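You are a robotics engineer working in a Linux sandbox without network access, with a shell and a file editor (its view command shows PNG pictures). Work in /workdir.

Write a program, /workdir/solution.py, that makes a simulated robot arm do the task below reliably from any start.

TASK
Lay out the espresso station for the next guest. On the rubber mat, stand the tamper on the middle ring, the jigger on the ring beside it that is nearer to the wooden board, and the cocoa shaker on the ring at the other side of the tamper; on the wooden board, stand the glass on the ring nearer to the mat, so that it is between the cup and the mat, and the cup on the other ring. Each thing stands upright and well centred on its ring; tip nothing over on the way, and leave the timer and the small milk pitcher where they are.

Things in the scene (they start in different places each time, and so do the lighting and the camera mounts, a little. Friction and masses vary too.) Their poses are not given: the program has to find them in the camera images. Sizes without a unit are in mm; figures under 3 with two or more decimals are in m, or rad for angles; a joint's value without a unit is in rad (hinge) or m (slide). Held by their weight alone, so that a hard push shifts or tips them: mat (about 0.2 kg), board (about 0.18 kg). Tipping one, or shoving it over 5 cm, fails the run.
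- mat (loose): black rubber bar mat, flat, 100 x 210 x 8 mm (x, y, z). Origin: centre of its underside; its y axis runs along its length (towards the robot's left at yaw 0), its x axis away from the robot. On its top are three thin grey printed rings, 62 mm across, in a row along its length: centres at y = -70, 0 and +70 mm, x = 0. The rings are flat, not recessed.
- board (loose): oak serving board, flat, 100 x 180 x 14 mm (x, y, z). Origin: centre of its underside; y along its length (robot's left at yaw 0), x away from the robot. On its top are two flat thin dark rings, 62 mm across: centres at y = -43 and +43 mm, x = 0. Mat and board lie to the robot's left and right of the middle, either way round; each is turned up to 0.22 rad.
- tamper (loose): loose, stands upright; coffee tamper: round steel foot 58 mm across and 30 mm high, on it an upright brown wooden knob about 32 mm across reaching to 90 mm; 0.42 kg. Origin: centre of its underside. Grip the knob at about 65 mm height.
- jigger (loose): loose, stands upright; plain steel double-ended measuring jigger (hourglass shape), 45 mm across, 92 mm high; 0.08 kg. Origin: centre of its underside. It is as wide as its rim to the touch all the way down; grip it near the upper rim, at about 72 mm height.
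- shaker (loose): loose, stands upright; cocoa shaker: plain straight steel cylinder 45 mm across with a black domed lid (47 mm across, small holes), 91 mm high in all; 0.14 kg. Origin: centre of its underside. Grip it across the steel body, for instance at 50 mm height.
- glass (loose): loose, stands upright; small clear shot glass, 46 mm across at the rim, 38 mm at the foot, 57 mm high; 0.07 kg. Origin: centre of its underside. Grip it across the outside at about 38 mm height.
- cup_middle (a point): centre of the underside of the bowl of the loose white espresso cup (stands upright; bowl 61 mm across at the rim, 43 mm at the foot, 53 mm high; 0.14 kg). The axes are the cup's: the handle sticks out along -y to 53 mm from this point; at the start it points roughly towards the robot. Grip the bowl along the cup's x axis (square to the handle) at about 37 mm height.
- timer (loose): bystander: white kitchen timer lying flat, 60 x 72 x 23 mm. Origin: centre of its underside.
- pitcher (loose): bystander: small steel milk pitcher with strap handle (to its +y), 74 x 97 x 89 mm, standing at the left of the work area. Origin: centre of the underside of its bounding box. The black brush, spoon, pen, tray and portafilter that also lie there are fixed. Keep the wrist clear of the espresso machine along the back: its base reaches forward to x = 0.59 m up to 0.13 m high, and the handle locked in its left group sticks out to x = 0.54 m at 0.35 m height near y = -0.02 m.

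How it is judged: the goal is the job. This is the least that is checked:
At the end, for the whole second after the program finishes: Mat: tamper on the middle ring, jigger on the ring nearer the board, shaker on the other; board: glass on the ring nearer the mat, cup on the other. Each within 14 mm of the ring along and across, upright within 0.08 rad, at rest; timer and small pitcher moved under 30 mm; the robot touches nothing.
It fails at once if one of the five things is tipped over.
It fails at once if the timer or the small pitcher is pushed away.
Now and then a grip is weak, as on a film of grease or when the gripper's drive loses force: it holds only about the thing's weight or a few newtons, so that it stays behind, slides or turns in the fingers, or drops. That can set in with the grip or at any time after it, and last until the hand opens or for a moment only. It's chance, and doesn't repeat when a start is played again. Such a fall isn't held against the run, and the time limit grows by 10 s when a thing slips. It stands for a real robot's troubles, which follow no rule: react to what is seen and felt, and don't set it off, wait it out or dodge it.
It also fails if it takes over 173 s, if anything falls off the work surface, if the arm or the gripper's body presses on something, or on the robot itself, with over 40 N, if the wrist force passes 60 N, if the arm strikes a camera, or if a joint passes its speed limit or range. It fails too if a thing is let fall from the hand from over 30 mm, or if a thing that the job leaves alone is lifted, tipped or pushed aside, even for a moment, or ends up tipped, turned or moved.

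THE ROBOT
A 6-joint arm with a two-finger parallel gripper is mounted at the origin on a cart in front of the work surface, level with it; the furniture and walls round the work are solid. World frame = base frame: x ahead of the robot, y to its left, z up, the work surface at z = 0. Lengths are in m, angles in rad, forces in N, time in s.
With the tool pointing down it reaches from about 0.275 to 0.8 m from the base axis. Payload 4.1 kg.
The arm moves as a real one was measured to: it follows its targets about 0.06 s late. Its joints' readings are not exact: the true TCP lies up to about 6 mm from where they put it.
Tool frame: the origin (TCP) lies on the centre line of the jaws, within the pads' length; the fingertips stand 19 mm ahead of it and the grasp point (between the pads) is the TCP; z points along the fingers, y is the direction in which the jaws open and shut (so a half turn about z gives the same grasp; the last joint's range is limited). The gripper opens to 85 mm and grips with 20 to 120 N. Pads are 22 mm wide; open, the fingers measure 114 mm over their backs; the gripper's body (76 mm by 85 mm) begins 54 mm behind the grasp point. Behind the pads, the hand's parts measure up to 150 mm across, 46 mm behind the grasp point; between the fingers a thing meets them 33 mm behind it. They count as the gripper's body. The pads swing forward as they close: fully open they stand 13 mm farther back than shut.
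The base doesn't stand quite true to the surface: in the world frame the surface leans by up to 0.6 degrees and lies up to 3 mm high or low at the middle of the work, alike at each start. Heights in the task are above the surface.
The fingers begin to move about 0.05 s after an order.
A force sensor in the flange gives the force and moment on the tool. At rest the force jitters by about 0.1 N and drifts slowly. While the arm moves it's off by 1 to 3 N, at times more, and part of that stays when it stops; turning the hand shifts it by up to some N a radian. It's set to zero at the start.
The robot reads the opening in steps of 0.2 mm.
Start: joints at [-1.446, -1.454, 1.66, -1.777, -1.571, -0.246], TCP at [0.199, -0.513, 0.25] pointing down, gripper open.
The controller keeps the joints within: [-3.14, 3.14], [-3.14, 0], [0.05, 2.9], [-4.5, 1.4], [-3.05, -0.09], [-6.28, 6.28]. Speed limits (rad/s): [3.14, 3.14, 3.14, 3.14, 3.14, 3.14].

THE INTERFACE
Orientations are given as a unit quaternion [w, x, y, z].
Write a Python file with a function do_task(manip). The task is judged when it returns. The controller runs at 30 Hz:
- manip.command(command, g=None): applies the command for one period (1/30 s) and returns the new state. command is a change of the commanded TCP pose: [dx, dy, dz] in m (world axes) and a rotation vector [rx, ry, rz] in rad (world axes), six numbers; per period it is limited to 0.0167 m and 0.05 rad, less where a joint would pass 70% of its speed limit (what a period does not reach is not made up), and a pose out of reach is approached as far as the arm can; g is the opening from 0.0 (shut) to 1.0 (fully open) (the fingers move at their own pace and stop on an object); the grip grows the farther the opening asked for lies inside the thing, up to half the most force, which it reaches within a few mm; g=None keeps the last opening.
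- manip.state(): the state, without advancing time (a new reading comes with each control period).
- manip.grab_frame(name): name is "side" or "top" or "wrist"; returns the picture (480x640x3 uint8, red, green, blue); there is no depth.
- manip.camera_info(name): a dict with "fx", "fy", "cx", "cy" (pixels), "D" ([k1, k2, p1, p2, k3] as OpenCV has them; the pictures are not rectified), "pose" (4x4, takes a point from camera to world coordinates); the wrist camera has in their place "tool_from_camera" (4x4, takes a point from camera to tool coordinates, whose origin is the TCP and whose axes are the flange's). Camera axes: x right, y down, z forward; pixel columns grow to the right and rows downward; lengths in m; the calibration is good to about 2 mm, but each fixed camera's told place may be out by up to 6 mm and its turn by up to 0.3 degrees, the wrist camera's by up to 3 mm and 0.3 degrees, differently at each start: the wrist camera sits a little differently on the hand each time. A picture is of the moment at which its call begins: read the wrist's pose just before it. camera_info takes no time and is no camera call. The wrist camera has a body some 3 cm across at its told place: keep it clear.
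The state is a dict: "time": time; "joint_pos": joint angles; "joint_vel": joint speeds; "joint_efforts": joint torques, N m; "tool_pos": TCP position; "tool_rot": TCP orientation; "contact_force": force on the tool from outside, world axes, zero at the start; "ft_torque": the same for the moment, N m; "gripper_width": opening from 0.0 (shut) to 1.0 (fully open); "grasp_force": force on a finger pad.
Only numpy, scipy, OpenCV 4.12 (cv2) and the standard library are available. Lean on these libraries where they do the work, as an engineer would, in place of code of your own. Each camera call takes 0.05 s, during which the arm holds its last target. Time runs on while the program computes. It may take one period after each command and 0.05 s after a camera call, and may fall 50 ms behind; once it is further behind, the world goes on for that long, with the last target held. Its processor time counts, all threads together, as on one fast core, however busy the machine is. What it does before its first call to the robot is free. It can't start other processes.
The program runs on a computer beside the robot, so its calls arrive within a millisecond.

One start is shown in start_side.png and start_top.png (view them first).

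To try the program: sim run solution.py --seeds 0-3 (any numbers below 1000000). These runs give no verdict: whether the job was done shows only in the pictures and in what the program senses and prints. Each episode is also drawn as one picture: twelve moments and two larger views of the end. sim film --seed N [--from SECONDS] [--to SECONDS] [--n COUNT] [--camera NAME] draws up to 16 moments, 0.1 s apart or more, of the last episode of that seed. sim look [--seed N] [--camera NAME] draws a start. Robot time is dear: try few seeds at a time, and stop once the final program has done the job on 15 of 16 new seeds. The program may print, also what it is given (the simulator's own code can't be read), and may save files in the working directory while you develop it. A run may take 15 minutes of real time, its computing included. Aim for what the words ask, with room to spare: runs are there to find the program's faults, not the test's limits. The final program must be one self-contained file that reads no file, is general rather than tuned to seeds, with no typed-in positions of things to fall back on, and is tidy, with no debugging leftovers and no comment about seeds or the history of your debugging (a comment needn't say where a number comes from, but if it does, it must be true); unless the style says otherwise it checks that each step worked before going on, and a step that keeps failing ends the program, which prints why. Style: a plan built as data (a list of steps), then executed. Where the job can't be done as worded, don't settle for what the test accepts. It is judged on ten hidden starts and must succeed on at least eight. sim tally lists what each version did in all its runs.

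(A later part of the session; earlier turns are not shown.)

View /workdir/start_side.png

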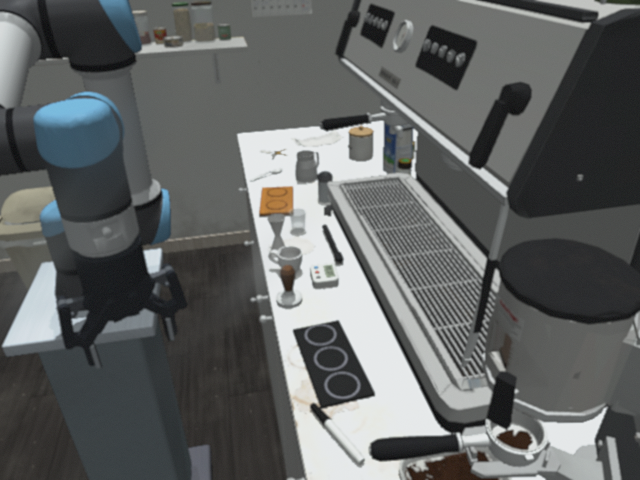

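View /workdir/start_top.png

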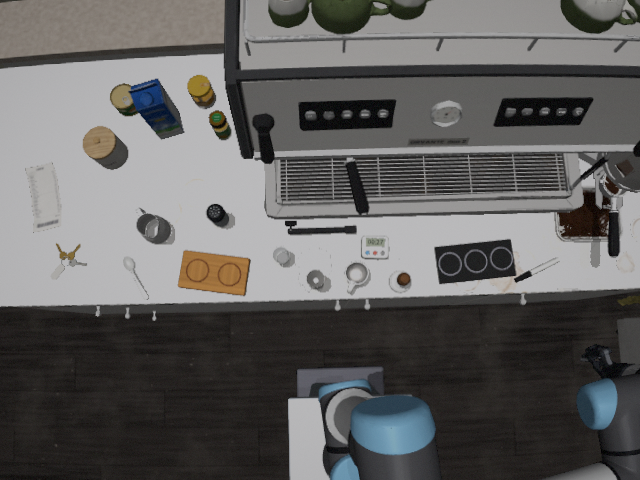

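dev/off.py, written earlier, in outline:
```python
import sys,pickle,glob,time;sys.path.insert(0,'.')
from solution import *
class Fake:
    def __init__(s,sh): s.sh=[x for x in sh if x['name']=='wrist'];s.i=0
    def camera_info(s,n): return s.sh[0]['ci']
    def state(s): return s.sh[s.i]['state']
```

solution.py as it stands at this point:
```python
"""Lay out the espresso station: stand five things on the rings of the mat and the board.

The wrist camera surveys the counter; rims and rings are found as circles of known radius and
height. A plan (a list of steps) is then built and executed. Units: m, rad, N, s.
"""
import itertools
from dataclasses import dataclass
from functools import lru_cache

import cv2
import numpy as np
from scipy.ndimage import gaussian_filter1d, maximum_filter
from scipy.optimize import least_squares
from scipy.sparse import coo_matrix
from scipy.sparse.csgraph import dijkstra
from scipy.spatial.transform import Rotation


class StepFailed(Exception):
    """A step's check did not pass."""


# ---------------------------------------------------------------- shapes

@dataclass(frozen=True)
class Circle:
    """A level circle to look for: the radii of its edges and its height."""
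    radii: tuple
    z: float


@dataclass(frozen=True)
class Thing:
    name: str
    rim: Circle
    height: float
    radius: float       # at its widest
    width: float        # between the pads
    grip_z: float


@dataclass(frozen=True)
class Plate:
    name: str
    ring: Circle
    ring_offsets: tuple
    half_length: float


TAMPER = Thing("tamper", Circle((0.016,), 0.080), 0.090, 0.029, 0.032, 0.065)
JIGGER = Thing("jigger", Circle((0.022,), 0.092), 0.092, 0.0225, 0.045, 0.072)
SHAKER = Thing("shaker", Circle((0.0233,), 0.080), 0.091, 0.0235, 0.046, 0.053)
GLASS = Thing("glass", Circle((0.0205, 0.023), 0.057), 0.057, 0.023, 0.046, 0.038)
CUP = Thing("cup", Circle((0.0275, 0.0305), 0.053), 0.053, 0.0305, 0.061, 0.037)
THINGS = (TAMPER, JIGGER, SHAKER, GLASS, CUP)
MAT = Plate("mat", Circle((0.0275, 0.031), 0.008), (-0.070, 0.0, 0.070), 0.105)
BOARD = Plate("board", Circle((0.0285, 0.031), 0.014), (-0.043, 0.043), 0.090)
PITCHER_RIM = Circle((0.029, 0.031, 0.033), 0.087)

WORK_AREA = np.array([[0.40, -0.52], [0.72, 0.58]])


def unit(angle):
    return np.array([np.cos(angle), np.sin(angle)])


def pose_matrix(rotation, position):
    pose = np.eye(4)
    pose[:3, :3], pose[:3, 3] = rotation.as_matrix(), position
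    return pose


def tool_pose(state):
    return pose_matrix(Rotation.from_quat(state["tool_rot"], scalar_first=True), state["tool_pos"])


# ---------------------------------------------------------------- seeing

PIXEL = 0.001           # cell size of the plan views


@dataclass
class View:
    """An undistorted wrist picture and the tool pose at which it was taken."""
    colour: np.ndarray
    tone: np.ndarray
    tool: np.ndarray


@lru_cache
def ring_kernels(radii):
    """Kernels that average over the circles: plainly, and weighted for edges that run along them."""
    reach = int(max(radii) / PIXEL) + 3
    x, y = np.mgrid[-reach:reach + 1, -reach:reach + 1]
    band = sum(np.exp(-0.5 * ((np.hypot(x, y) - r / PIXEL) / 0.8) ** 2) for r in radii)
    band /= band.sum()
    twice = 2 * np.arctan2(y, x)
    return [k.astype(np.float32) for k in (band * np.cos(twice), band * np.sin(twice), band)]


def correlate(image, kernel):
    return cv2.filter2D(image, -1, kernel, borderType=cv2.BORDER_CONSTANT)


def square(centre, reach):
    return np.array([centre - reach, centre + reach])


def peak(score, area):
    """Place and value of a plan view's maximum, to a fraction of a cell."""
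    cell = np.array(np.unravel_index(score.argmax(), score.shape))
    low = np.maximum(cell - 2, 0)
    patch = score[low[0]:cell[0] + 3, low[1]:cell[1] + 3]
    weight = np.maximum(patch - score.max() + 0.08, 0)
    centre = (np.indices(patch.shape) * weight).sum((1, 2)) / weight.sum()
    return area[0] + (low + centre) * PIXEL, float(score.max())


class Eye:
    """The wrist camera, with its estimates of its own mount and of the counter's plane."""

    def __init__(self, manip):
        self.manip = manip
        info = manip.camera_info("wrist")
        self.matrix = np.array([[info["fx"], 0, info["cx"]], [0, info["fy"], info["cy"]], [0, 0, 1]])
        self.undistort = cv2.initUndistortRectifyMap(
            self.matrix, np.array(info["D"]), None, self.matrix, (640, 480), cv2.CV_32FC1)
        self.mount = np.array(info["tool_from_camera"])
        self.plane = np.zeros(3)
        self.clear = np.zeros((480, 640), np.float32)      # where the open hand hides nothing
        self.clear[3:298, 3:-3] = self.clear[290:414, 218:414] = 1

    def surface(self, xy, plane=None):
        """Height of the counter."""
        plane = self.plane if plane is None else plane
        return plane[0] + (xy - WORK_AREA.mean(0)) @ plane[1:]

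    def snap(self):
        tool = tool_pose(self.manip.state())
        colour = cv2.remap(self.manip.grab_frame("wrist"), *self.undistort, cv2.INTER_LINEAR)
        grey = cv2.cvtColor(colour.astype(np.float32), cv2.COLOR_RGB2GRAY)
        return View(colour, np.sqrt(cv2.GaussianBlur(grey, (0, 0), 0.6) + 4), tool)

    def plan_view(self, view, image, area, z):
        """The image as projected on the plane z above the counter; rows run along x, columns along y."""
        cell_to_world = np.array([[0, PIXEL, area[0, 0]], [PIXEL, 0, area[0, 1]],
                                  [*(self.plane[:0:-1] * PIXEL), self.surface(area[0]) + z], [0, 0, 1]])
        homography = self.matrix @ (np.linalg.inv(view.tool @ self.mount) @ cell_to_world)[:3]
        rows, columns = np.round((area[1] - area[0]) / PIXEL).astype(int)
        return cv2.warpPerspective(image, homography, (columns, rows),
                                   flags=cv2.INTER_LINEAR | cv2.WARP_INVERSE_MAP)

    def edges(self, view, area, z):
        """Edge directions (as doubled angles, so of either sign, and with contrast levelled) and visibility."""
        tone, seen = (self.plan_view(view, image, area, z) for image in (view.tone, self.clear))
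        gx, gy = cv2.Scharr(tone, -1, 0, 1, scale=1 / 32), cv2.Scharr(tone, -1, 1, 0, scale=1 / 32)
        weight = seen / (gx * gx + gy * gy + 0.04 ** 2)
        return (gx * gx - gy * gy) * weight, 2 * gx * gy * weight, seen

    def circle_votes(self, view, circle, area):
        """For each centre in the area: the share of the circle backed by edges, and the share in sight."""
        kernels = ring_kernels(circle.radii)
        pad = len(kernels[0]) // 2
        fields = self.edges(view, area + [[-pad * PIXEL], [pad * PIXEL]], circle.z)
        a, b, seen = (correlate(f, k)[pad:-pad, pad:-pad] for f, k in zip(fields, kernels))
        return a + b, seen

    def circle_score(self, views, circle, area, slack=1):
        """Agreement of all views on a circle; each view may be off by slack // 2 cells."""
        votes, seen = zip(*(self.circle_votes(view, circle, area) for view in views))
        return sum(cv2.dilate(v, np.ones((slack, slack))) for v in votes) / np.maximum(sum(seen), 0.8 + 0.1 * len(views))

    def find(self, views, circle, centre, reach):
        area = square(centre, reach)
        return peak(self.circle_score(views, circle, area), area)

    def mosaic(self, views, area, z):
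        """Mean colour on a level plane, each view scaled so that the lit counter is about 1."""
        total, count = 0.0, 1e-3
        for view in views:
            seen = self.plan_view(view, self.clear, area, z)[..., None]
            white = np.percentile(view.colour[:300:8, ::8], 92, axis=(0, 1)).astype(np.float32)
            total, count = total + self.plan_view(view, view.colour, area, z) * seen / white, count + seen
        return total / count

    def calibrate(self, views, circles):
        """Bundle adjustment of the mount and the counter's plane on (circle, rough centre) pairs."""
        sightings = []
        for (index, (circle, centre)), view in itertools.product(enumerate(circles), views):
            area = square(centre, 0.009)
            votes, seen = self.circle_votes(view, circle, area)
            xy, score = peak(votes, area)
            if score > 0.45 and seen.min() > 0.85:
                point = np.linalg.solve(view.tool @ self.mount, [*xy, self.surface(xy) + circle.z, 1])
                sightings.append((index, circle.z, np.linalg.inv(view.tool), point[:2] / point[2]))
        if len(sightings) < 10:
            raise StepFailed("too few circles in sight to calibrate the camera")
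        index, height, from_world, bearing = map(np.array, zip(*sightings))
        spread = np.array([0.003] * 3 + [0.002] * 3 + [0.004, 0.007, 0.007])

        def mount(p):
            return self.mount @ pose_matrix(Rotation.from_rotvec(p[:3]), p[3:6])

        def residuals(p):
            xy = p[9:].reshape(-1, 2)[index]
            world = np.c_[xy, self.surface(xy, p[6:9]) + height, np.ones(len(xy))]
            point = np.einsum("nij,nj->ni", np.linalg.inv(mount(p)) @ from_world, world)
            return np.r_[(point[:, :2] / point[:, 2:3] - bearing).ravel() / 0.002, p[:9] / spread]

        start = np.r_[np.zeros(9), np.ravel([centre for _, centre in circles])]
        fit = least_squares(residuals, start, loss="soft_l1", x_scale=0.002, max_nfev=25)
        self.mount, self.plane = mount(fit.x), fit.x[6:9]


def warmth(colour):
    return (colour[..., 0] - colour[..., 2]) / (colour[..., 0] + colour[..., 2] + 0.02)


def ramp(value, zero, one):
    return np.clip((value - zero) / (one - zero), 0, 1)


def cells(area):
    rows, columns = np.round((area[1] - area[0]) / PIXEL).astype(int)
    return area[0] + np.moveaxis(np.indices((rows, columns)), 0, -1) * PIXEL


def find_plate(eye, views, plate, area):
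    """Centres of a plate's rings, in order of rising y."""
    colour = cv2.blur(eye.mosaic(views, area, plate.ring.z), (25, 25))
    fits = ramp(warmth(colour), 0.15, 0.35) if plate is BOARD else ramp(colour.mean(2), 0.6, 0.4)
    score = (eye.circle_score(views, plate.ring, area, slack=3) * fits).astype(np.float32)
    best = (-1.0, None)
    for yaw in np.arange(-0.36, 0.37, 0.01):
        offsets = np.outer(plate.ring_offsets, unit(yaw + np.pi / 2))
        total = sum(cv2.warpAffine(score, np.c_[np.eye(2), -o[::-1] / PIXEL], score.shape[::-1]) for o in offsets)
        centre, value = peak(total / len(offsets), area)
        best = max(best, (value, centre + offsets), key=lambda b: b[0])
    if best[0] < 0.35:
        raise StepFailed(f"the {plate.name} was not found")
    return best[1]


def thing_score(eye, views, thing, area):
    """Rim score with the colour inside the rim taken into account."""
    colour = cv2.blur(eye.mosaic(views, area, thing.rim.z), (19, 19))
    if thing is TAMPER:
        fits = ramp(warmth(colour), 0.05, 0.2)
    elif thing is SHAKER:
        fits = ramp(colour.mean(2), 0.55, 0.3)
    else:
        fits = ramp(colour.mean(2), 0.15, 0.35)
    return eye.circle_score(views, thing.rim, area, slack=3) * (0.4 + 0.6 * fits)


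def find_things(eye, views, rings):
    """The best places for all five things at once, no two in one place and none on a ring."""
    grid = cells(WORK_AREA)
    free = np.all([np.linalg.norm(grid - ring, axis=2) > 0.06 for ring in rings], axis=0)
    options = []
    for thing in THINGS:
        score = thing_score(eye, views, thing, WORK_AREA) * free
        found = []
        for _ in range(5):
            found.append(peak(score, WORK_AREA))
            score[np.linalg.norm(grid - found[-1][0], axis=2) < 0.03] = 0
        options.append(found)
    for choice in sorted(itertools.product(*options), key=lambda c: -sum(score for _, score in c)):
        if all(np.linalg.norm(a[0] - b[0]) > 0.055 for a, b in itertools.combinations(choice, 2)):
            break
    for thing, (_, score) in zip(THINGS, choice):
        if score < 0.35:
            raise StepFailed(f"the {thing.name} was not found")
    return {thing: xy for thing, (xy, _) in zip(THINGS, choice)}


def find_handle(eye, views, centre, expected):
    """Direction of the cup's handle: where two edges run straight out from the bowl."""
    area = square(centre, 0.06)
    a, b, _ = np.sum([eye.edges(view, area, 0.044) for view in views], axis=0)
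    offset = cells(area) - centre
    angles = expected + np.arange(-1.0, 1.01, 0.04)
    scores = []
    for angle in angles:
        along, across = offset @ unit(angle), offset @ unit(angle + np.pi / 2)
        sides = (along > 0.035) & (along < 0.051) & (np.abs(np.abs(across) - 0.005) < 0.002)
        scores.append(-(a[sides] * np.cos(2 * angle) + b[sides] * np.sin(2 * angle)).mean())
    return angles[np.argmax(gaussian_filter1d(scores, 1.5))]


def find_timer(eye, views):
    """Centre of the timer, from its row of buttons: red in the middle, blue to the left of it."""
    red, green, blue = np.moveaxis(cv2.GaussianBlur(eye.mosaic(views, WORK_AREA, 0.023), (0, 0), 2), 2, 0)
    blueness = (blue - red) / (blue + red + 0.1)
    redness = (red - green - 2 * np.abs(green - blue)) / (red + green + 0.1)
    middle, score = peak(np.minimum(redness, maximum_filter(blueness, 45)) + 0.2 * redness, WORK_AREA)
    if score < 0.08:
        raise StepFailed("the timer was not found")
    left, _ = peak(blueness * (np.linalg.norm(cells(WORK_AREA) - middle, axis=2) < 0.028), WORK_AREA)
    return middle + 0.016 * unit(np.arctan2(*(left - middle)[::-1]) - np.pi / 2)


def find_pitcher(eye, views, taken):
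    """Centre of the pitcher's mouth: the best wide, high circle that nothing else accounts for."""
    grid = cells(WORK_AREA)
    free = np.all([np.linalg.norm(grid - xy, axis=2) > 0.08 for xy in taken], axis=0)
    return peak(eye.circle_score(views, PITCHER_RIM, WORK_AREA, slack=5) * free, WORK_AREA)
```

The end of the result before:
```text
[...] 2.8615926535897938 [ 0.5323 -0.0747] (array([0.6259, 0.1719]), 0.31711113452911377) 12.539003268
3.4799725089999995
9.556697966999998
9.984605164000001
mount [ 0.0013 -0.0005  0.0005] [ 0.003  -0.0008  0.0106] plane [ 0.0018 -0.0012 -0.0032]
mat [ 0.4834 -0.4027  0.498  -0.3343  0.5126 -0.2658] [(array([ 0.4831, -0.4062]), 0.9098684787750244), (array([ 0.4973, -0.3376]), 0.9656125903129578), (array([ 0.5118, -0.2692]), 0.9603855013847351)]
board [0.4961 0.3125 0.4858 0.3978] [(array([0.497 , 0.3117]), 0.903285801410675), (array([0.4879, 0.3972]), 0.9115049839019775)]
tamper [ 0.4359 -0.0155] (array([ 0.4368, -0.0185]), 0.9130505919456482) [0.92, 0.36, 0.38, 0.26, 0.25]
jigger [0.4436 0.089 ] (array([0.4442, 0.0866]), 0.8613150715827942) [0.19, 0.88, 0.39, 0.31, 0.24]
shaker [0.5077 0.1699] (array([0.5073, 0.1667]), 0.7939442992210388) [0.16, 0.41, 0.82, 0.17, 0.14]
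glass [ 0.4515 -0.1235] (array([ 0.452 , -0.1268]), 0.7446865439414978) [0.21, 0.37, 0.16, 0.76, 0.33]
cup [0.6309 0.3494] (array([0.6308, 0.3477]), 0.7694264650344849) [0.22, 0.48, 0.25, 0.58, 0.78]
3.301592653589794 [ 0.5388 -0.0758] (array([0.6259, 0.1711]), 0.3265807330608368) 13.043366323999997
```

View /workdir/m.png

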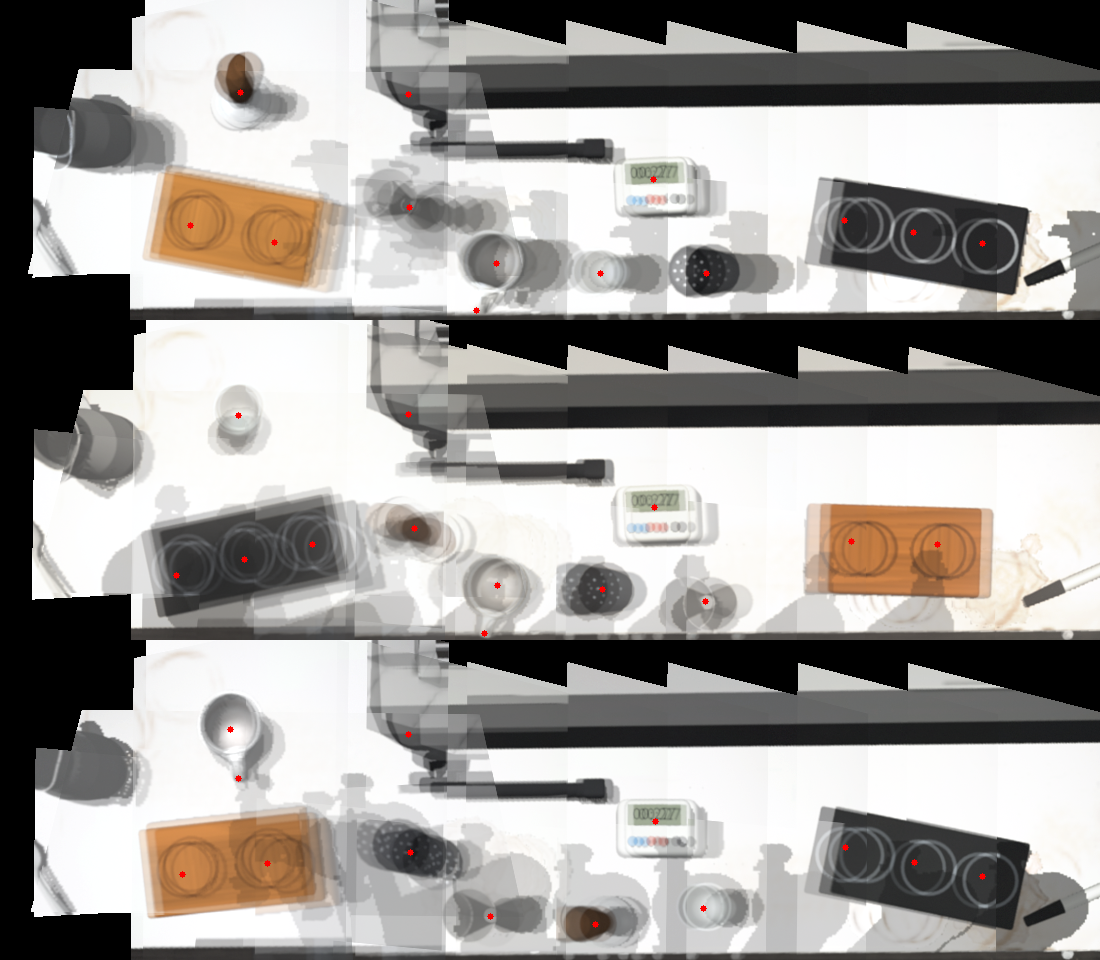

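```bash
cd /workdir; python3 - <<'E'
s=open('solution.py').read()
a=s.index("    def circle_score(");b=s.index("    def find(self")
s=s[:a]+'''    def windows(self, views, area):
        """For each view near the area: the view, the stretch of the area round it, and that stretch's columns."""
        columns = cell_counts(area)[1]
        for view in views:
            middle = round((view.tool[1, 3] - area[0, 1]) / PIXEL)
            first, last = max(middle - 170, 0), min(middle + 170, columns)
            if first < last:
                yield view, np.c_[area[:, 0], area[0, 1] + np.array([first, last]) * PIXEL], slice(first, last)

    def circle_score(self, views, circle, area, slack=1):
        """Agreement of all views on a circle; each view may be off by slack // 2 cells."""
        total, count = np.zeros((2, *cell_counts(area)), np.float32)
        for view, window, columns in self.windows(views, area):
            votes, seen = self.circle_votes(view, circle, window)
            total[:, columns] += cv2.dilate(votes, np.ones((slack, slack)))
            count[:, columns] += seen
        return total / np.maximum(count, min(0.8 * len(views), 1.8))

'''+s[b:]
a=s.index("        total, count = 0.0, 1e-3");b=s.index("    def calibrate(")
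s=s[:a]+'''        total, count = np.zeros((2, *cell_counts(area), 3), np.float32)
        for view, window, columns in self.windows(views, area):
            seen = self.plan_view(view, self.clear, window, z)[..., None]
            white = np.percentile(view.colour[:300:8, ::8], 92, axis=(0, 1)).astype(np.float32)
            total[:, columns] += self.plan_view(view, view.colour, window, z) * seen / white
            count[:, columns] += seen
        return total / (count + 1e-3)

'''+s[b:]
s=s.replace('''def cells(area):
    rows, columns = np.round((area[1] - area[0]) / PIXEL).astype(int)
    return area[0] + np.moveaxis(np.indices((rows, columns)), 0, -1) * PIXEL


''','')
s=s.replace('''def peak(score''','''def cell_counts(area, size=PIXEL):
    return np.round((area[1] - area[0]) / size).astype(int)


def cells(area, size=PIXEL):
    return area[0] + np.moveaxis(np.indices(cell_counts(area, size)), 0, -1) * size


def peak(score''')
s=s.replace("rows, columns = np.round((area[1] - area[0]) / PIXEL).astype(int)","rows, columns = cell_counts(area)")
s=s.replace("[0.003] * 3 + [0.002] * 3 + [0.004","[0.004, 0.004, 0.01] + [0.002] * 3 + [0.004")
s+='''

# ---------------------------------------------------------------- clearance and routes

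MARGIN = 0.008          # kept sideways between the moving hand or load and anything else
OVERHEAD = 0.012        # kept when passing over something
CARRY_LIFT = 0.030      # of a carried thing above the counter, where nothing is in the way
HOVER = 0.130           # TCP height at which the open hand clears everything on the counter
JAW_RANGE = 0.085
JAW_PLAY = 0.016        # how much wider than a thing the jaws open round it
ROUTE_CELL = 0.01
ROUTE_AREA = np.array([[0.43, -0.50], [0.70, 0.52]])


@dataclass(frozen=True)
class Obstacle:
    """An upright box, grown by a radius, that stands on the counter."""
    centre: np.ndarray
    radius: float
    top: float
    half_size: tuple = (0.0, 0.0)

    def distance(self, points):
        return np.linalg.norm(np.maximum(np.abs(points - self.centre) - self.half_size, 0), axis=-1) - self.radius


MACHINE_BASE = Obstacle(np.array([0.89, -0.20]), 0.0, 0.13, (0.30, 0.42))
GROUP_HANDLE = Obstacle(np.array([0.655, -0.02]), 0.015, 0.37, (0.10, 0.005))
WRIST_RADIUS = 0.06     # with a margin


def hand_columns(yaw, opening, load=None):
    """Upright cylinders (offset from the TCP, radius, underside relative to the TCP) that enclose hand and load."""
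    jaw = unit(yaw + np.pi / 2)
    columns = [(np.zeros(2), 0.045, 0.054)]
    for side in (jaw, -jaw):
        columns += [(side * (opening / 2 + 0.004), 0.015, -0.019), (side * (opening / 2 + 0.016), 0.018, 0.022),
                    (side * 0.055, 0.018, 0.055)]
    if load:
        columns.append((np.zeros(2), load.radius, -load.grip_z))
    if load is CUP:
        columns.append((unit(yaw) * 0.043, 0.011, -0.030))
    return columns


def clearance(xy, z, columns, obstacles):
    """Least sideways gap between the hand, at height z above the counter, and the obstacles."""
    return min([1.0] + [obstacle.distance(xy + offset) - radius for offset, radius, underside in columns
                        for obstacle in obstacles if obstacle.top + 0.004 > z + underside])


def safe_height(points, columns, obstacles, least):
    """Lowest TCP height above the counter at which the hand may pass each point."""
    height = np.full(points.shape[:-1], least)
    for (offset, radius, underside), obstacle in itertools.product(columns, obstacles):
        needed = obstacle.top + OVERHEAD - underside
        if needed > least:
            near = obstacle.distance(points + offset) < radius + MARGIN
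            height[near] = np.maximum(height[near], needed)
    return height


def route(start, goal, columns, obstacles, least):
    """A short way across the counter that needs little height: its points, and its cost."""
    grid = cells(ROUTE_AREA, ROUTE_CELL)
    extra = safe_height(grid, columns, obstacles, least) - least
    toll = 1 + 60 * extra + 100 * ((GROUP_HANDLE.distance(grid) < WRIST_RADIUS) | (MACHINE_BASE.distance(grid) < 0.06))
    toll = (toll + cv2.GaussianBlur(toll, (3, 3), 0)).ravel() / 2
    number = np.arange(toll.size).reshape(extra.shape)
    pairs = [(number[:-1], number[1:]), (number[:, :-1], number[:, 1:]),
             (number[:-1, :-1], number[1:, 1:]), (number[:-1, 1:], number[1:, :-1])]
    a, b = (np.concatenate([pair[k].ravel() for pair in pairs]) for k in (0, 1))
    points = grid.reshape(-1, 2)
    graph = coo_matrix((np.linalg.norm(points[a] - points[b], axis=1) * (toll[a] + toll[b]) / 2, (a, b)),
                       (toll.size, toll.size))
    first, last = (np.linalg.norm(points - xy, axis=1).argmin() for xy in (start, goal))
    cost, towards_goal = dijkstra(graph, directed=False, indices=last, return_predecessors=True)
    chain = [first]
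    while chain[-1] != last:
        chain.append(towards_goal[chain[-1]])
    way = np.vstack([start, gaussian_filter1d(points[chain], 1.2, axis=0, mode="nearest")[1:-1], goal])
    return way, cost[first]


def height_profile(way, columns, obstacles, least):
    """Safe heights along a way, with ramps that start ahead of each obstacle."""
    along = np.r_[0, np.cumsum(np.linalg.norm(np.diff(way, axis=0), axis=1))]
    floor = maximum_filter(safe_height(way, columns, obstacles, least), 3)
    return np.max(floor - 1.5 * np.abs(along[:, None] - along), axis=1)


# ---------------------------------------------------------------- moving

PERIOD = 1 / 30
TURN_SPEED = 1.2
FREE_SPEED = 0.30
CARRY_SPEED = 0.15


class Arm:
    """Moves the TCP, pointing down, along smoothed paths of (x, y, z, yaw) poses."""

    def __init__(self, manip):
        self.manip = manip
        self.state = manip.state()
        tool = tool_pose(self.state)
        self.pose = np.r_[tool[:3, 3], np.arctan2(tool[1, 0], tool[0, 0])]

    @property
    def opening(self):
        return self.state["gripper_width"] * JAW_RANGE

    def tick(self, pose=None, opening=None):
        change = np.zeros(4) if pose is None else pose - self.pose
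        self.pose = self.pose + change
        self.state = self.manip.command([*change[:3], 0, 0, change[3]],
                                        None if opening is None else float(np.clip(opening / JAW_RANGE, 0, 1)))

    def rest(self, seconds):
        """Holds still; returns the mean force on the tool meanwhile."""
        forces = []
        for _ in range(round(seconds / PERIOD)):
            self.tick()
            forces.append(self.state["contact_force"])
        return np.mean(forces, axis=0)

    def follow(self, poses, speed, stop=None, blend=0.3):
        """Runs through the poses and settles. Returns False if stop() broke the move off."""
        poses = np.vstack([self.pose, poses])
        legs = np.diff(poses, axis=0)
        times = np.r_[0, np.cumsum(np.maximum(np.linalg.norm(legs[:, :3], axis=1) / speed,
                                              np.abs(legs[:, 3]) / TURN_SPEED) + 1e-6)]
        clock = np.arange(-blend, times[-1] + blend + PERIOD, PERIOD)
        window = np.hanning(round(blend / PERIOD) + 2)[1:-1]
        track = [np.convolve(np.interp(clock, times, axis), window / window.sum(), "valid") for axis in poses.T]
        for pose in [*np.transpose(track), *[poses[-1]] * 4]:
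            self.tick(pose)
            if stop and stop():
                return False
        return True

    def at_height(self, z):
        return np.r_[self.pose[:2], z, self.pose[3]]

    def pushed(self, limit):
        """A stop condition: the force on the tool has changed by more than the limit."""
        before = self.state["contact_force"].copy()
        return lambda: np.linalg.norm(self.state["contact_force"] - before) > limit

    def set_jaws(self, opening, speed):
        """Moves the jaws to the opening and waits until they stand still."""
        for width in np.linspace(self.opening, opening, int(abs(opening - self.opening) / speed / PERIOD) + 2)[1:]:
            self.tick(opening=width)
        widths = []
        while len(widths) < 4 or (abs(widths[-1] - widths[-3]) > 0.0003 and len(widths) < 45):
            self.tick()
            widths.append(self.opening)


# ---------------------------------------------------------------- the job

SURVEY_HEIGHT = 0.19
SURVEY = ([(0.46, y, -np.pi / 2) for y in np.arange(-0.38, 0.11, 0.08)]
          + [(0.50, 0.18, -np.pi / 2), (0.52, 0.26, -np.pi / 2), (0.54, 0.34, -np.pi / 2), (0.55, 0.42, -np.pi / 2),
             (0.55, 0.50, -np.pi / 2), (0.54, 0.38, -np.pi), (0.52, 0.29, -1.5 * np.pi)])
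GRIP_YAWS = np.linspace(-np.pi / 2, -1.5 * np.pi, 13)       # these keep the camera away from the machine
CENTRED = 0.005
ATTEMPTS = 5


class Station:
    """What is known of the scene, and the steps that act on it."""

    def __init__(self, manip):
        self.arm, self.eye = Arm(manip), Eye(manip)
        self.rings = {}         # plate -> ring centres
        self.places = {}        # thing -> where it stands
        self.goals = {}         # thing -> (its ring's centre, the plate's top)
        self.fixtures = [MACHINE_BASE]
        self.handle = np.pi     # direction of the cup's handle
        self.held_at = None     # where the wrist camera saw the held thing's rim, in the tool frame

    # -- geometry

    def ground(self, xy):
        """Height above the counter of what a thing would stand on."""
        for plate, rings in self.rings.items():
            along = (rings[-1] - rings[0]) / np.linalg.norm(rings[-1] - rings[0])
            offset = xy - rings.mean(0)
            if abs(offset @ along) < plate.half_length and abs(offset @ [along[1], -along[0]]) < 0.05:
                return plate.ring.z
        return 0.0

    def obstacles(self, places, leave_out=None):
        found = list(self.fixtures)
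        for thing, xy in places.items():
            if thing is leave_out:
                continue
            ground = self.ground(xy)
            if thing is TAMPER:
                found += [Obstacle(xy, thing.radius, ground + 0.030), Obstacle(xy, thing.width / 2, ground + thing.height)]
            else:
                found.append(Obstacle(xy, thing.radius, ground + thing.height))
            if thing is CUP:
                found.append(Obstacle(xy + 0.043 * unit(self.handle), 0.011, ground + thing.height))
        return found

    def grip_yaw(self, thing, places):
        """The hand's yaw that leaves the most room at both ends of a thing's move, and that room."""
        obstacles = self.obstacles(places, thing)

        def room(yaw):
            columns = hand_columns(yaw, thing.width + JAW_PLAY)
            return min(clearance(xy, self.ground(xy) + thing.grip_z, columns, obstacles)
                       for xy in (places[thing], self.goals[thing][0]))

        yaws = [self.handle - 2 * np.pi] if thing is CUP else GRIP_YAWS
        yaw = max(yaws, key=lambda yaw: min(room(yaw), 0.02) - 0.001 * abs(np.cos(yaw)))
        return yaw, room(yaw)

    def best_order(self):
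        """The order of the moves that keeps the hand well clear and carries least over other things."""
        @lru_cache
        def cost(thing, done):
            places = {other: self.goals[other][0] if other in done else xy for other, xy in self.places.items()}
            yaw, room = self.grip_yaw(thing, places)
            _, toll = route(places[thing], self.goals[thing][0], hand_columns(yaw, thing.width, thing),
                            self.obstacles(places, thing), thing.grip_z + CARRY_LIFT)
            return toll + 100 * max(0.012 - room, 0)

        return min(itertools.permutations(THINGS),
                   key=lambda order: sum(cost(thing, frozenset(order[:k])) for k, thing in enumerate(order)))

    def poses(self, way, heights, yaws):
        return np.c_[way, self.eye.surface(way) + heights, np.broadcast_to(yaws, len(way))]

    def travel(self, xy, yaw):
        """Takes the open hand over everything to above xy."""
        arm = self.arm
        way, _ = route(arm.pose[:2], xy, [], [], HOVER)
        arm.follow(self.poses(way, HOVER, np.linspace(arm.pose[3], yaw, len(way))), FREE_SPEED)
        arm.rest(0.1)

    def rise(self):
        arm = self.arm
        arm.follow(arm.at_height(self.eye.surface(arm.pose[:2]) + HOVER), 0.15)
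        arm.set_jaws(JAW_RANGE, 0.2)

    def rim_above(self, thing, height):
        return Circle(thing.rim.radii, thing.rim.z + height)

    def rim_in_hand(self, thing):
        """Where the held thing's rim appears, relative to the TCP, and how clearly."""
        view = self.eye.snap()
        tcp = view.tool[:3, 3]
        rim = self.rim_above(thing, tcp[2] - self.eye.surface(tcp[:2]) - thing.grip_z)
        xy, score = self.eye.find([view], rim, tcp[:2], 0.015)
        return xy - tcp[:2], score

    # -- steps

    def survey(self):
        """Sweeps the camera along the counter and finds everything."""
        eye, views = self.eye, []
        for x, y, yaw in SURVEY:
            self.arm.follow([x, y, SURVEY_HEIGHT, yaw], FREE_SPEED)
            self.arm.rest(0.07)
            views.append(eye.snap())
        rings = {plate: find_plate(eye, views, plate, WORK_AREA) for plate in (MAT, BOARD)}
        places = find_things(eye, views, np.vstack(list(rings.values())))
        eye.calibrate(views, [(plate.ring, xy) for plate in rings for xy in rings[plate]]
                      + [(thing.rim, places[thing]) for thing in (JIGGER, GLASS, CUP)])
        self.rings = {plate: np.array([eye.find(views, plate.ring, xy, 0.009)[0] for xy in rings[plate]]) for plate in rings}
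        self.places = {thing: eye.find(views, thing.rim, xy, 0.009)[0] for thing, xy in places.items()}
        self.handle = find_handle(eye, views, self.places[CUP], np.pi)
        timer = find_timer(eye, views)
        pitcher, score = find_pitcher(eye, views, [timer, *self.places.values(), *self.rings[MAT], *self.rings[BOARD]])
        print('DBG', timer, pitcher, score, eye.plane, eye.mount[:3, 3], self.handle, {k.name: v for k, v in self.places.items()})
        self.fixtures = [MACHINE_BASE, Obstacle(timer, 0.042, 0.018), Obstacle(pitcher, 0.045, 0.089)]
        for plate, other, things in ((MAT, BOARD, (JIGGER, TAMPER, SHAKER)), (BOARD, MAT, (GLASS, CUP))):
            nearest_first = sorted(self.rings[plate], key=lambda xy: np.linalg.norm(xy - self.rings[other].mean(0)))
            self.goals.update({thing: (xy, plate.ring.z) for thing, xy in zip(things, nearest_first)})

    def approach(self, thing):
        """Hovers above the thing and fixes its place from close by."""
        yaw, room = self.grip_yaw(thing, self.places)
        self.travel(self.places[thing], yaw)
        xy, score = self.eye.find([self.eye.snap()], self.rim_above(thing, self.ground(self.places[thing])),
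                                  self.places[thing], 0.012)
        print('DBG', thing.name, 'yaw', yaw, 'room', room, 'seen', xy - self.places[thing], score)
        if score < 0.3:
            raise StepFailed(f"the {thing.name} is not where it was")
        self.places[thing] = (self.places[thing] + xy) / 2

    def grip(self, thing):
        arm, xy = self.arm, self.places[thing]
        arm.tick(opening=thing.width + JAW_PLAY)
        heights = np.array([HOVER, self.ground(xy) + thing.grip_z])
        arm.follow(self.poses(np.array([xy]), heights[0], arm.pose[3]), 0.1)
        if not arm.follow(self.poses(np.array([xy]), heights[1], arm.pose[3]), 0.08, arm.pushed(8)):
            raise StepFailed(f"the hand met something on the way down to the {thing.name}")
        arm.set_jaws(thing.width - 0.010, 0.05)
        self.held_at, score = self.rim_in_hand(thing)
        print('DBG grip', arm.opening, arm.state["grasp_force"], self.held_at, score)
        if abs(arm.opening - thing.width) > 0.007 or arm.state["grasp_force"] < 10:
            raise StepFailed(f"no firm grip on the {thing.name}")

    def carry(self, thing):
        arm = self.arm
        columns, obstacles = hand_columns(arm.pose[3], thing.width, thing), self.obstacles(self.places, thing)
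        least = thing.grip_z + CARRY_LIFT
        way, _ = route(arm.pose[:2], self.goals[thing][0], columns, obstacles, least)
        poses = self.poses(way, height_profile(way, columns, obstacles, least), arm.pose[3])
        ticks = itertools.count()
        trace = []

        def slipped():
            if next(ticks) % 5 == 4:
                xy, score = self.rim_in_hand(thing)
                trace.append((round(np.linalg.norm(xy - self.held_at) * 1000, 1).item(), round(score, 2)))
            return False

        arm.follow(poses[0], 0.06, slipped)
        arm.follow(poses, CARRY_SPEED, slipped)
        print('DBG carry', poses[:, 2].max() - thing.grip_z, trace)

    def set_down(self, thing):
        arm = self.arm
        xy = arm.pose[:2]
        touch = self.eye.surface(xy) + self.ground(xy) + thing.grip_z
        arm.follow(arm.at_height(touch + 0.005), 0.06, arm.pushed(8))
        free = arm.rest(0.15)[2]
        met = not arm.follow(arm.at_height(touch - 0.007), 0.008, lambda: arm.state["contact_force"][2] - free > 2.5, 0.1)
        print('DBG touch', met, arm.state['tool_pos'][2] - touch, arm.rest(0.1)[2] - free)
        arm.set_jaws(thing.width + JAW_PLAY, 0.05)
        self.places[thing] = xy
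        self.rise()

    def check(self, thing):
        goal, top = self.goals[thing]
        xy, score = self.eye.find([self.eye.snap()], self.rim_above(thing, top), goal, 0.02)
        print('DBG check', thing.name, xy - goal, score, self.arm.state['time'])


def do_task(manip):
    cv2.setNumThreads(1)
    station = Station(manip)
    station.survey()
    order = station.best_order()
    print('DBG', [t.name for t in order], manip.state()['time'])
    for thing in order:
        for step in (station.approach, station.grip, station.carry, station.set_down, station.check):
            step(thing)
'''
open('solution.py','w').write(s)
E
cat > dev/wrap.py <<'E'

import pickle as _pk, traceback as _tb
_do=do_task
class _Log:
    def __init__(s,m): s.m=m;s.log=[];s.sh=[]
    def state(s): return s.m.state()
    def camera_info(s,n): return s.m.camera_info(n)
    def command(s,c,g=None):
        r=s.m.command(c,g);s.log.append(r);return r
    def grab_frame(s,n):
        st=s.m.state();im=s.m.grab_frame(n);s.sh.append(dict(name=n,state=st,ci=s.m.camera_info(n),im=im));return im
def do_task(m):
    np.set_printoptions(precision=4,suppress=True,linewidth=200)
    L=_Log(m)
    try: _do(L)
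    except Exception: print(_tb.format_exc())
    finally:
        fn='/workdir/data/r_%d.pkl'%int(abs(m.camera_info('top')['pose'][:3,3]).sum()*1e5%10000);print('LOG',fn)
        _pk.dump((L.sh,L.log),open(fn,'wb'))
E
cat > dev/run.sh <<'E'
cd /workdir; cat solution.py dev/wrap.py > dev/logged.py; sim run dev/logged.py --seeds $1
E
python3 dev/off.py | grep -v "^[a-z]"; cat > dev/off2.py <<'E'
import sys;sys.path.insert(0,'dev')
from off import *
import solution
class F2(Fake):
    def command(s,c,g=None): return s.sh[0]['state']
for f in sorted(glob.glob('data/s_*')):
    m=F2(pickle.load(open(f,'rb'))[0]);solution.SURVEY=SURVEY[:10];st=Station(m);st.survey();t=time.process_time()
    st.fixtures[2]=Obstacle(np.array([.6,.5]),.045,.089)
    o=st.best_order();print([k.name for k in o],time.process_time()-t)
    for k in o:
        yaw,room=st.grip_yaw(k,st.places);c=hand_columns(yaw,k.width,k);ob=st.obstacles(st.places,k)
        w,cost=route(st.places[k],st.goals[k][0],c,ob,k.grip_z+CARRY_LIFT);h=height_profile(w,c,ob,k.grip_z+CARRY_LIFT)-k.grip_z
        print(k.name,round(np.degrees(yaw)),round(room,4),round(cost,2),len(w),(h>.035).sum(),h.max().round(3),w[np.abs(w[:,1]+.02)<.06,0].max(initial=0).round(3));st.places[k]=st.goals[k][0]
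E
python3 dev/off2.py
```

```text
1.988045517
4.657953576
5.110352067
2.7415926535897936 [ 0.5402 -0.0733] (array([0.6259, 0.1711]), 0.31322821974754333) 6.669852359999999
2.4605149419999996
5.307384359
5.673578698
2.8615926535897938 [ 0.5322 -0.0747] (array([0.6259, 0.1719]), 0.31431517004966736) 6.951570106
2.6921702760000006
5.066112085999999
5.4362610249999985
3.341592653589794 [ 0.5388 -0.0759] (array([0.6259, 0.171 ]), 0.32782381772994995) 6.774541519000001
DBG [ 0.5402 -0.0733] [0.6259 0.1711] 0.31322821974754333 [ 0.0006  0.0007 -0.0048] [ 0.0741  0.0046 -0.1224] 2.7015926535897936 {'tamper': array([0.6281, 0.3391]), 'jigger': array([0.5134, 0.1703]), 'shaker': array([ 0.4479, -0.1303]), 'glass': array([ 0.4474, -0.0234]), 'cup': array([0.4577, 0.0815])}
['shaker', 'cup', 'glass', 'tamper', 'jigger'] 1.0424808050000003
shaker -90 0.0406 0.29 29 0 0.03 0.0
cup -205 0.0102 0.35 32 0 0.03 0.0
glass -255 0.0264 0.38 33 5 0.044 0.447
tamper -90 0.0287 0.86 75 0 0.03 0.48
jigger -135 0.0197 0.47 45 0 0.03 0.478
DBG [ 0.5322 -0.0747] [0.6259 0.1719] 0.31431517004966736 [ 0.0022 -0.0007 -0.006 ] [ 0.0731  0.0069 -0.1222] 2.7815926535897937 {'tamper': array([0.5099, 0.1638]), 'jigger': array([ 0.437 , -0.1276]), 'shaker': array([ 0.4492, -0.0246]), 'glass': array([0.6243, 0.3396]), 'cup': array([0.4532, 0.0794])}
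['shaker', 'tamper', 'cup', 'glass', 'jigger'] 0.7342149570000025
shaker -90 0.063 0.69 43 15 0.065 0.449
tamper -225 0.0168 0.18 18 0 0.03 0.0
cup -201 0.0524 0.71 45 11 0.086 0.481
glass -90 0.0216 0.88 64 11 0.085 0.481
jigger -90 0.0405 0.42 41 0 0.03 0.461
DBG [ 0.5388 -0.0759] [0.6259 0.171 ] 0.32782381772994995 [ 0.0017 -0.001  -0.0036] [ 0.0732  0.0049 -0.1222] 3.261592653589794 {'tamper': array([ 0.4369, -0.0184]), 'jigger': array([0.4442, 0.0867]), 'shaker': array([0.5072, 0.1668]), 'glass': array([ 0.4521, -0.1268]), 'cup': array([0.6309, 0.3475])}
['tamper', 'jigger', 'cup', 'glass', 'shaker'] 1.0288313939999973
tamper -90 0.0198 0.48 33 10 0.069 0.481
jigger -120 0.02 0.44 37 6 0.069 0.481
cup -173 0.0379 0.16 15 0 0.03 0.0
glass -105 0.0229 0.55 45 8 0.043 0.446
shaker -135 0.0252 0.67 60 0 0.035 0.459
```

```bash
cd /workdir; bash dev/run.sh 0
```

```text
seed 0: stopped at 79.13 s: the program stopped with an error, or used up its computing time (79.13 s, 4.07 s of it while the program computed)
  peaks (forces smoothed over 0.04 s; joint_speed as a share of its limit): {'wrist_N': 18.28, 'joint_speed': 0.47}
  printed:
    Traceback (most recent call last):
      File "/workdir/dev/logged.py", line 696, in do_task
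        _pk.dump((L.sh,L.log),open(fn,'wb'))
        ~~~~~~~~^^^^^^^^^^^^^^^^^^^^^^^^^^^^
    OSError: [Errno 27] File too large
    DBG [ 0.5388 -0.076 ] [0.5956 0.5053] 0.5950586199760437 [ 0.0019 -0.0031 -0.0051] [ 0.0742  0.0049 -0.1221] 3.301592653589794 {'tamper': array([ 0.4371, -0.0187]), 'jigger': array([0.4442, 0.0864]), 'shaker': array([0.5071, 0.1662]), 'glass': array([ 0.4522, -0.1278]), 'cup': array([0.6308, 0.3477])}
    DBG ['tamper', 'jigger', 'cup', 'glass', 'shaker'] 19.6667
    DBG tamper yaw -1.832595714594046 room 0.02158930983553305 seen [-0.0005 -0.0008] 0.7720814943313599
    DBG grip 0.03050046838407494 58.62529100078973 [-0.0001  0.0002] 0.617659866809845
    DBG carry 0.07184734211677049 [(0.3, 0.6), (0.3, 0.59), (0.2, 0.61), (0.2, 0.62), (0.2, 0.62), (0.2, 0.61), (0.2, 0.61), (0.2, 0.62), (0.5, 0.58), (0.2, 0.6), (0.1, 0.6), (0.1, 0.6), (0.2, 0.59), (0.3, 0.51), (0.2, 0.6), (0.1, 0.59), (0.6, 0.55), (0.4, 0.54), (0.2, 0.62), (0.2, 0.62), (0.3, 0.61), (0.3, 0.62), (0.3, 0.56), (0.2, 0.6), (0.1, 0.61)]
    DBG touch True 0.0015177118773918585 7.308193536334443
    DBG check tamper [-0.0008 -0.0001] 0.5432885885238647 34.35
    DBG jigger yaw -2.0943951023931953 room 0.020280909778200813 seen [0.0003 0.0001] 0.8281315565109253
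    DBG grip 0.042505971896955506 59.92980649927631 [-0.0006 -0.0007] 0.7020048499107361
    DBG carry 0.03362857915303687 [(0.0, 0.7), (0.1, 0.7), (0.1, 0.7), (0.1, 0.7), (0.0, 0.7), (0.1, 0.7), (0.1, 0.7), (0.1, 0.72), (0.0, 0.71), (0.1, 0.71), (0.0, 0.7), (0.0, 0.72), (0.1, 0.72), (0.2, 0.71), (0.2, 0.71), (0.2, 0.7), (0.0, 0.73), (2.8, 0.6), (2.9, 0.59), (2.6, 0.61), (2.4, 0.68), (2.6, 0.66), (2.5, 0.69), (2.4, 0.68)]
    DBG touch True 0.0054387085255224454 6.4493709277935665
    DBG check jigger [0.0002 0.    ] 0.7521655559539795 47.0
    DBG cup yaw -2.981592653589792 room 0.04366060800032119 seen [0.0008 0.0009] 0.7174495458602905
    DBG grip 0.057918442622950816 63.40843751691864 [0.0006 0.0005] 0.6848383545875549
    DBG carry 0.030274699257257016 [(0.0, 0.69), (0.1, 0.7), (0.1, 0.69), (0.1, 0.69), (0.1, 0.69), (0.1, 0.68), (0.1, 0.68), (0.1, 0.69), (0.1, 0.69), (0.0, 0.7), (0.1, 0.7), (0.1, 0.69), (0.3, 0.7), (0.3, 0.7), (0.3, 0.7)]
    DBG touch True -0.0005681731535490328 5.996657739451335
    DBG check cup [-0.0002 -0.0007] 0.6939473152160645 59.9
    DBG glass yaw -1.832595714594046 room 0.023573047456191994 seen [-0.0002 -0.0001] 0.7605541944503784
    DBG grip 0.0428304449648712 59.94819648389239 [-0.0005 -0.0007] 0.6194521188735962
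    DBG carry 0.044779103240707115 [(0.1, 0.62), (0.2, 0.62), (0.5, 0.61), (0.6, 0.62), (0.3, 0.61), (0.4, 0.61), (0.4, 0.61), (0.5, 0.59), (0.5, 0.6), (0.5, 0.59), (0.4, 0.59), (0.2, 0.58), (0.3, 0.58), (0.1, 0.59), (0.3, 0.59), (0.4, 0.58), (0.2, 0.59), (0.4, 0.59), (0.4, 0.59), (0.2, 0.56), (0.4, 0.61), (0.4, 0.58), (0.6, 0.63), (0.4, 0.64), (0.7, 0.69), (0.2, 0.68), (0.2, 0.66), (0.2, 0.67)]
    DBG touch True 0.0002972944432328012 6.537428204664529
    DBG check glass [-0.0004  0.0006] 0.8135135173797607 75.0833
    DBG shaker yaw -2.356194490192345 room 0.02531364382848005 seen [-0.0011 -0.0011] 0.9134986400604248
    DBG grip 0.046075175644028105 5.520280003211155 [-0.0028 -0.0027] 0.5255138278007507
    Traceback (most recent call last):
      File "/workdir/dev/logged.py", line 692, in do_task
        try: _do(L)
             ~~~^^^
      File "/workdir/dev/logged.py", line 677, in do_task
        step(thing)
        ~~~~^^^^^^^
      File "/workdir/dev/logged.py", line 630, in grip
        raise StepFailed(f"no firm grip on the {thing.name}")
    program.StepFailed: no firm grip on the shaker
    
    LOG /workdir/data/r_8021.pkl
seed 0 drawn, picture: /workdir/pics/film_5_0.png
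1 run
```

View /workdir/pics/film_5_0.png

```bash
cd /workdir; ls -la data; sim film --seed 0 --from 41.5 --to 46.5 --n 12 --camera wrist
```

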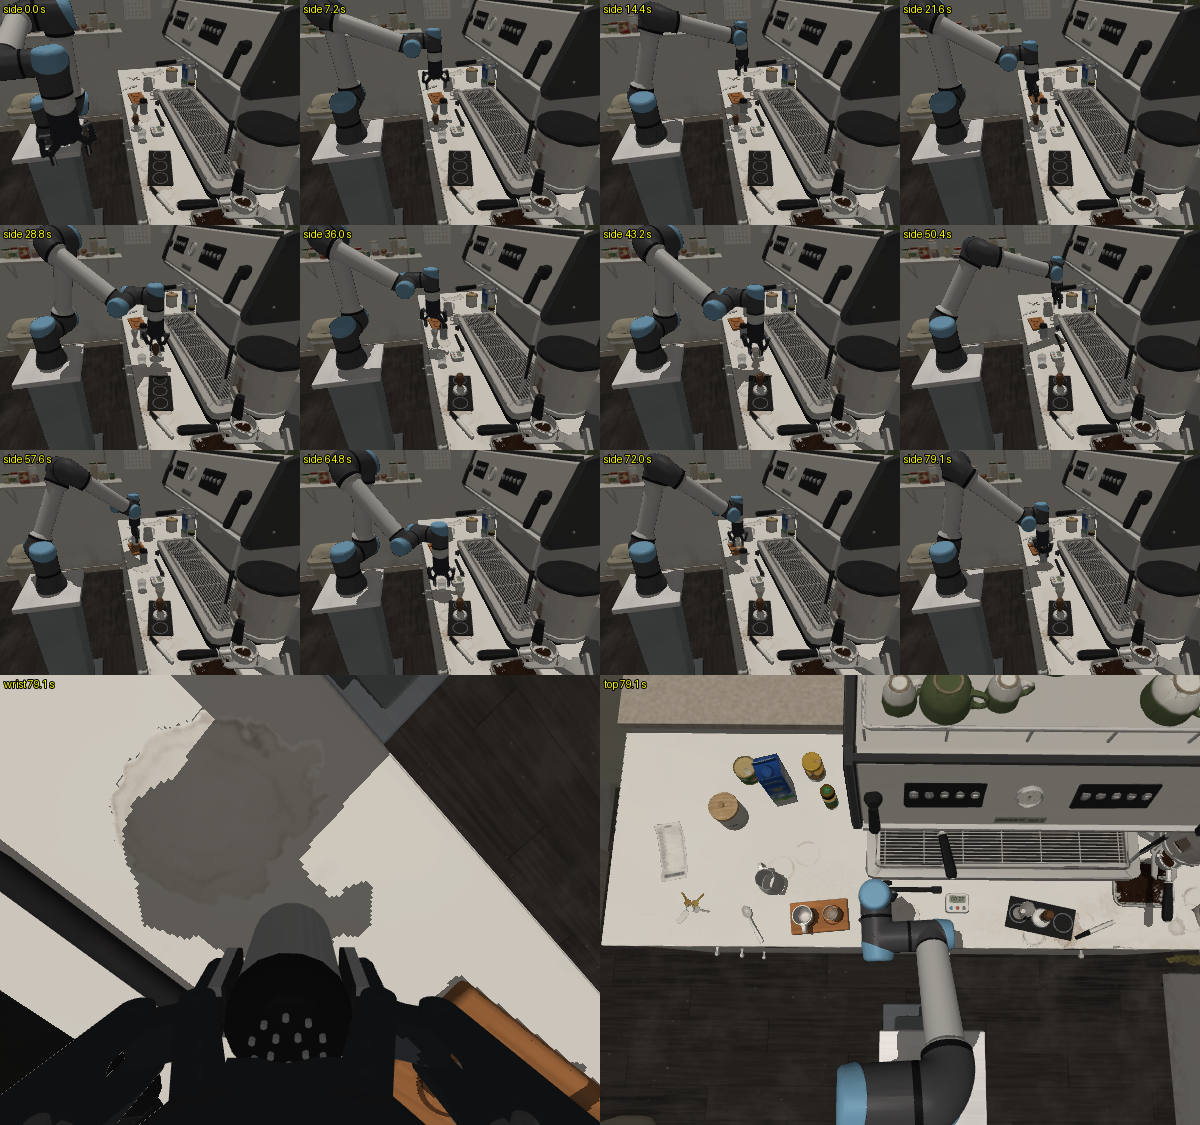

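```text
total 103968
drwxr-xr-x 2 agent agent     4096 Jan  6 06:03 .
drwxr-xr-x 5 agent agent     4096 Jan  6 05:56 ..
-rw-r--r-- 1 agent agent 67108864 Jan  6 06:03 r_8021.pkl
-rw-r--r-- 1 agent agent 13115254 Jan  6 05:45 s_508849_3200.pkl
-rw-r--r-- 1 agent agent 13115254 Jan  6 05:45 s_508849_3338.pkl
-rw-r--r-- 1 agent agent 13115254 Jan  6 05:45 s_508849_3340.pkl
picture: /workdir/pics/part_0_0.png
```

View /workdir/pics/part_0_0.png

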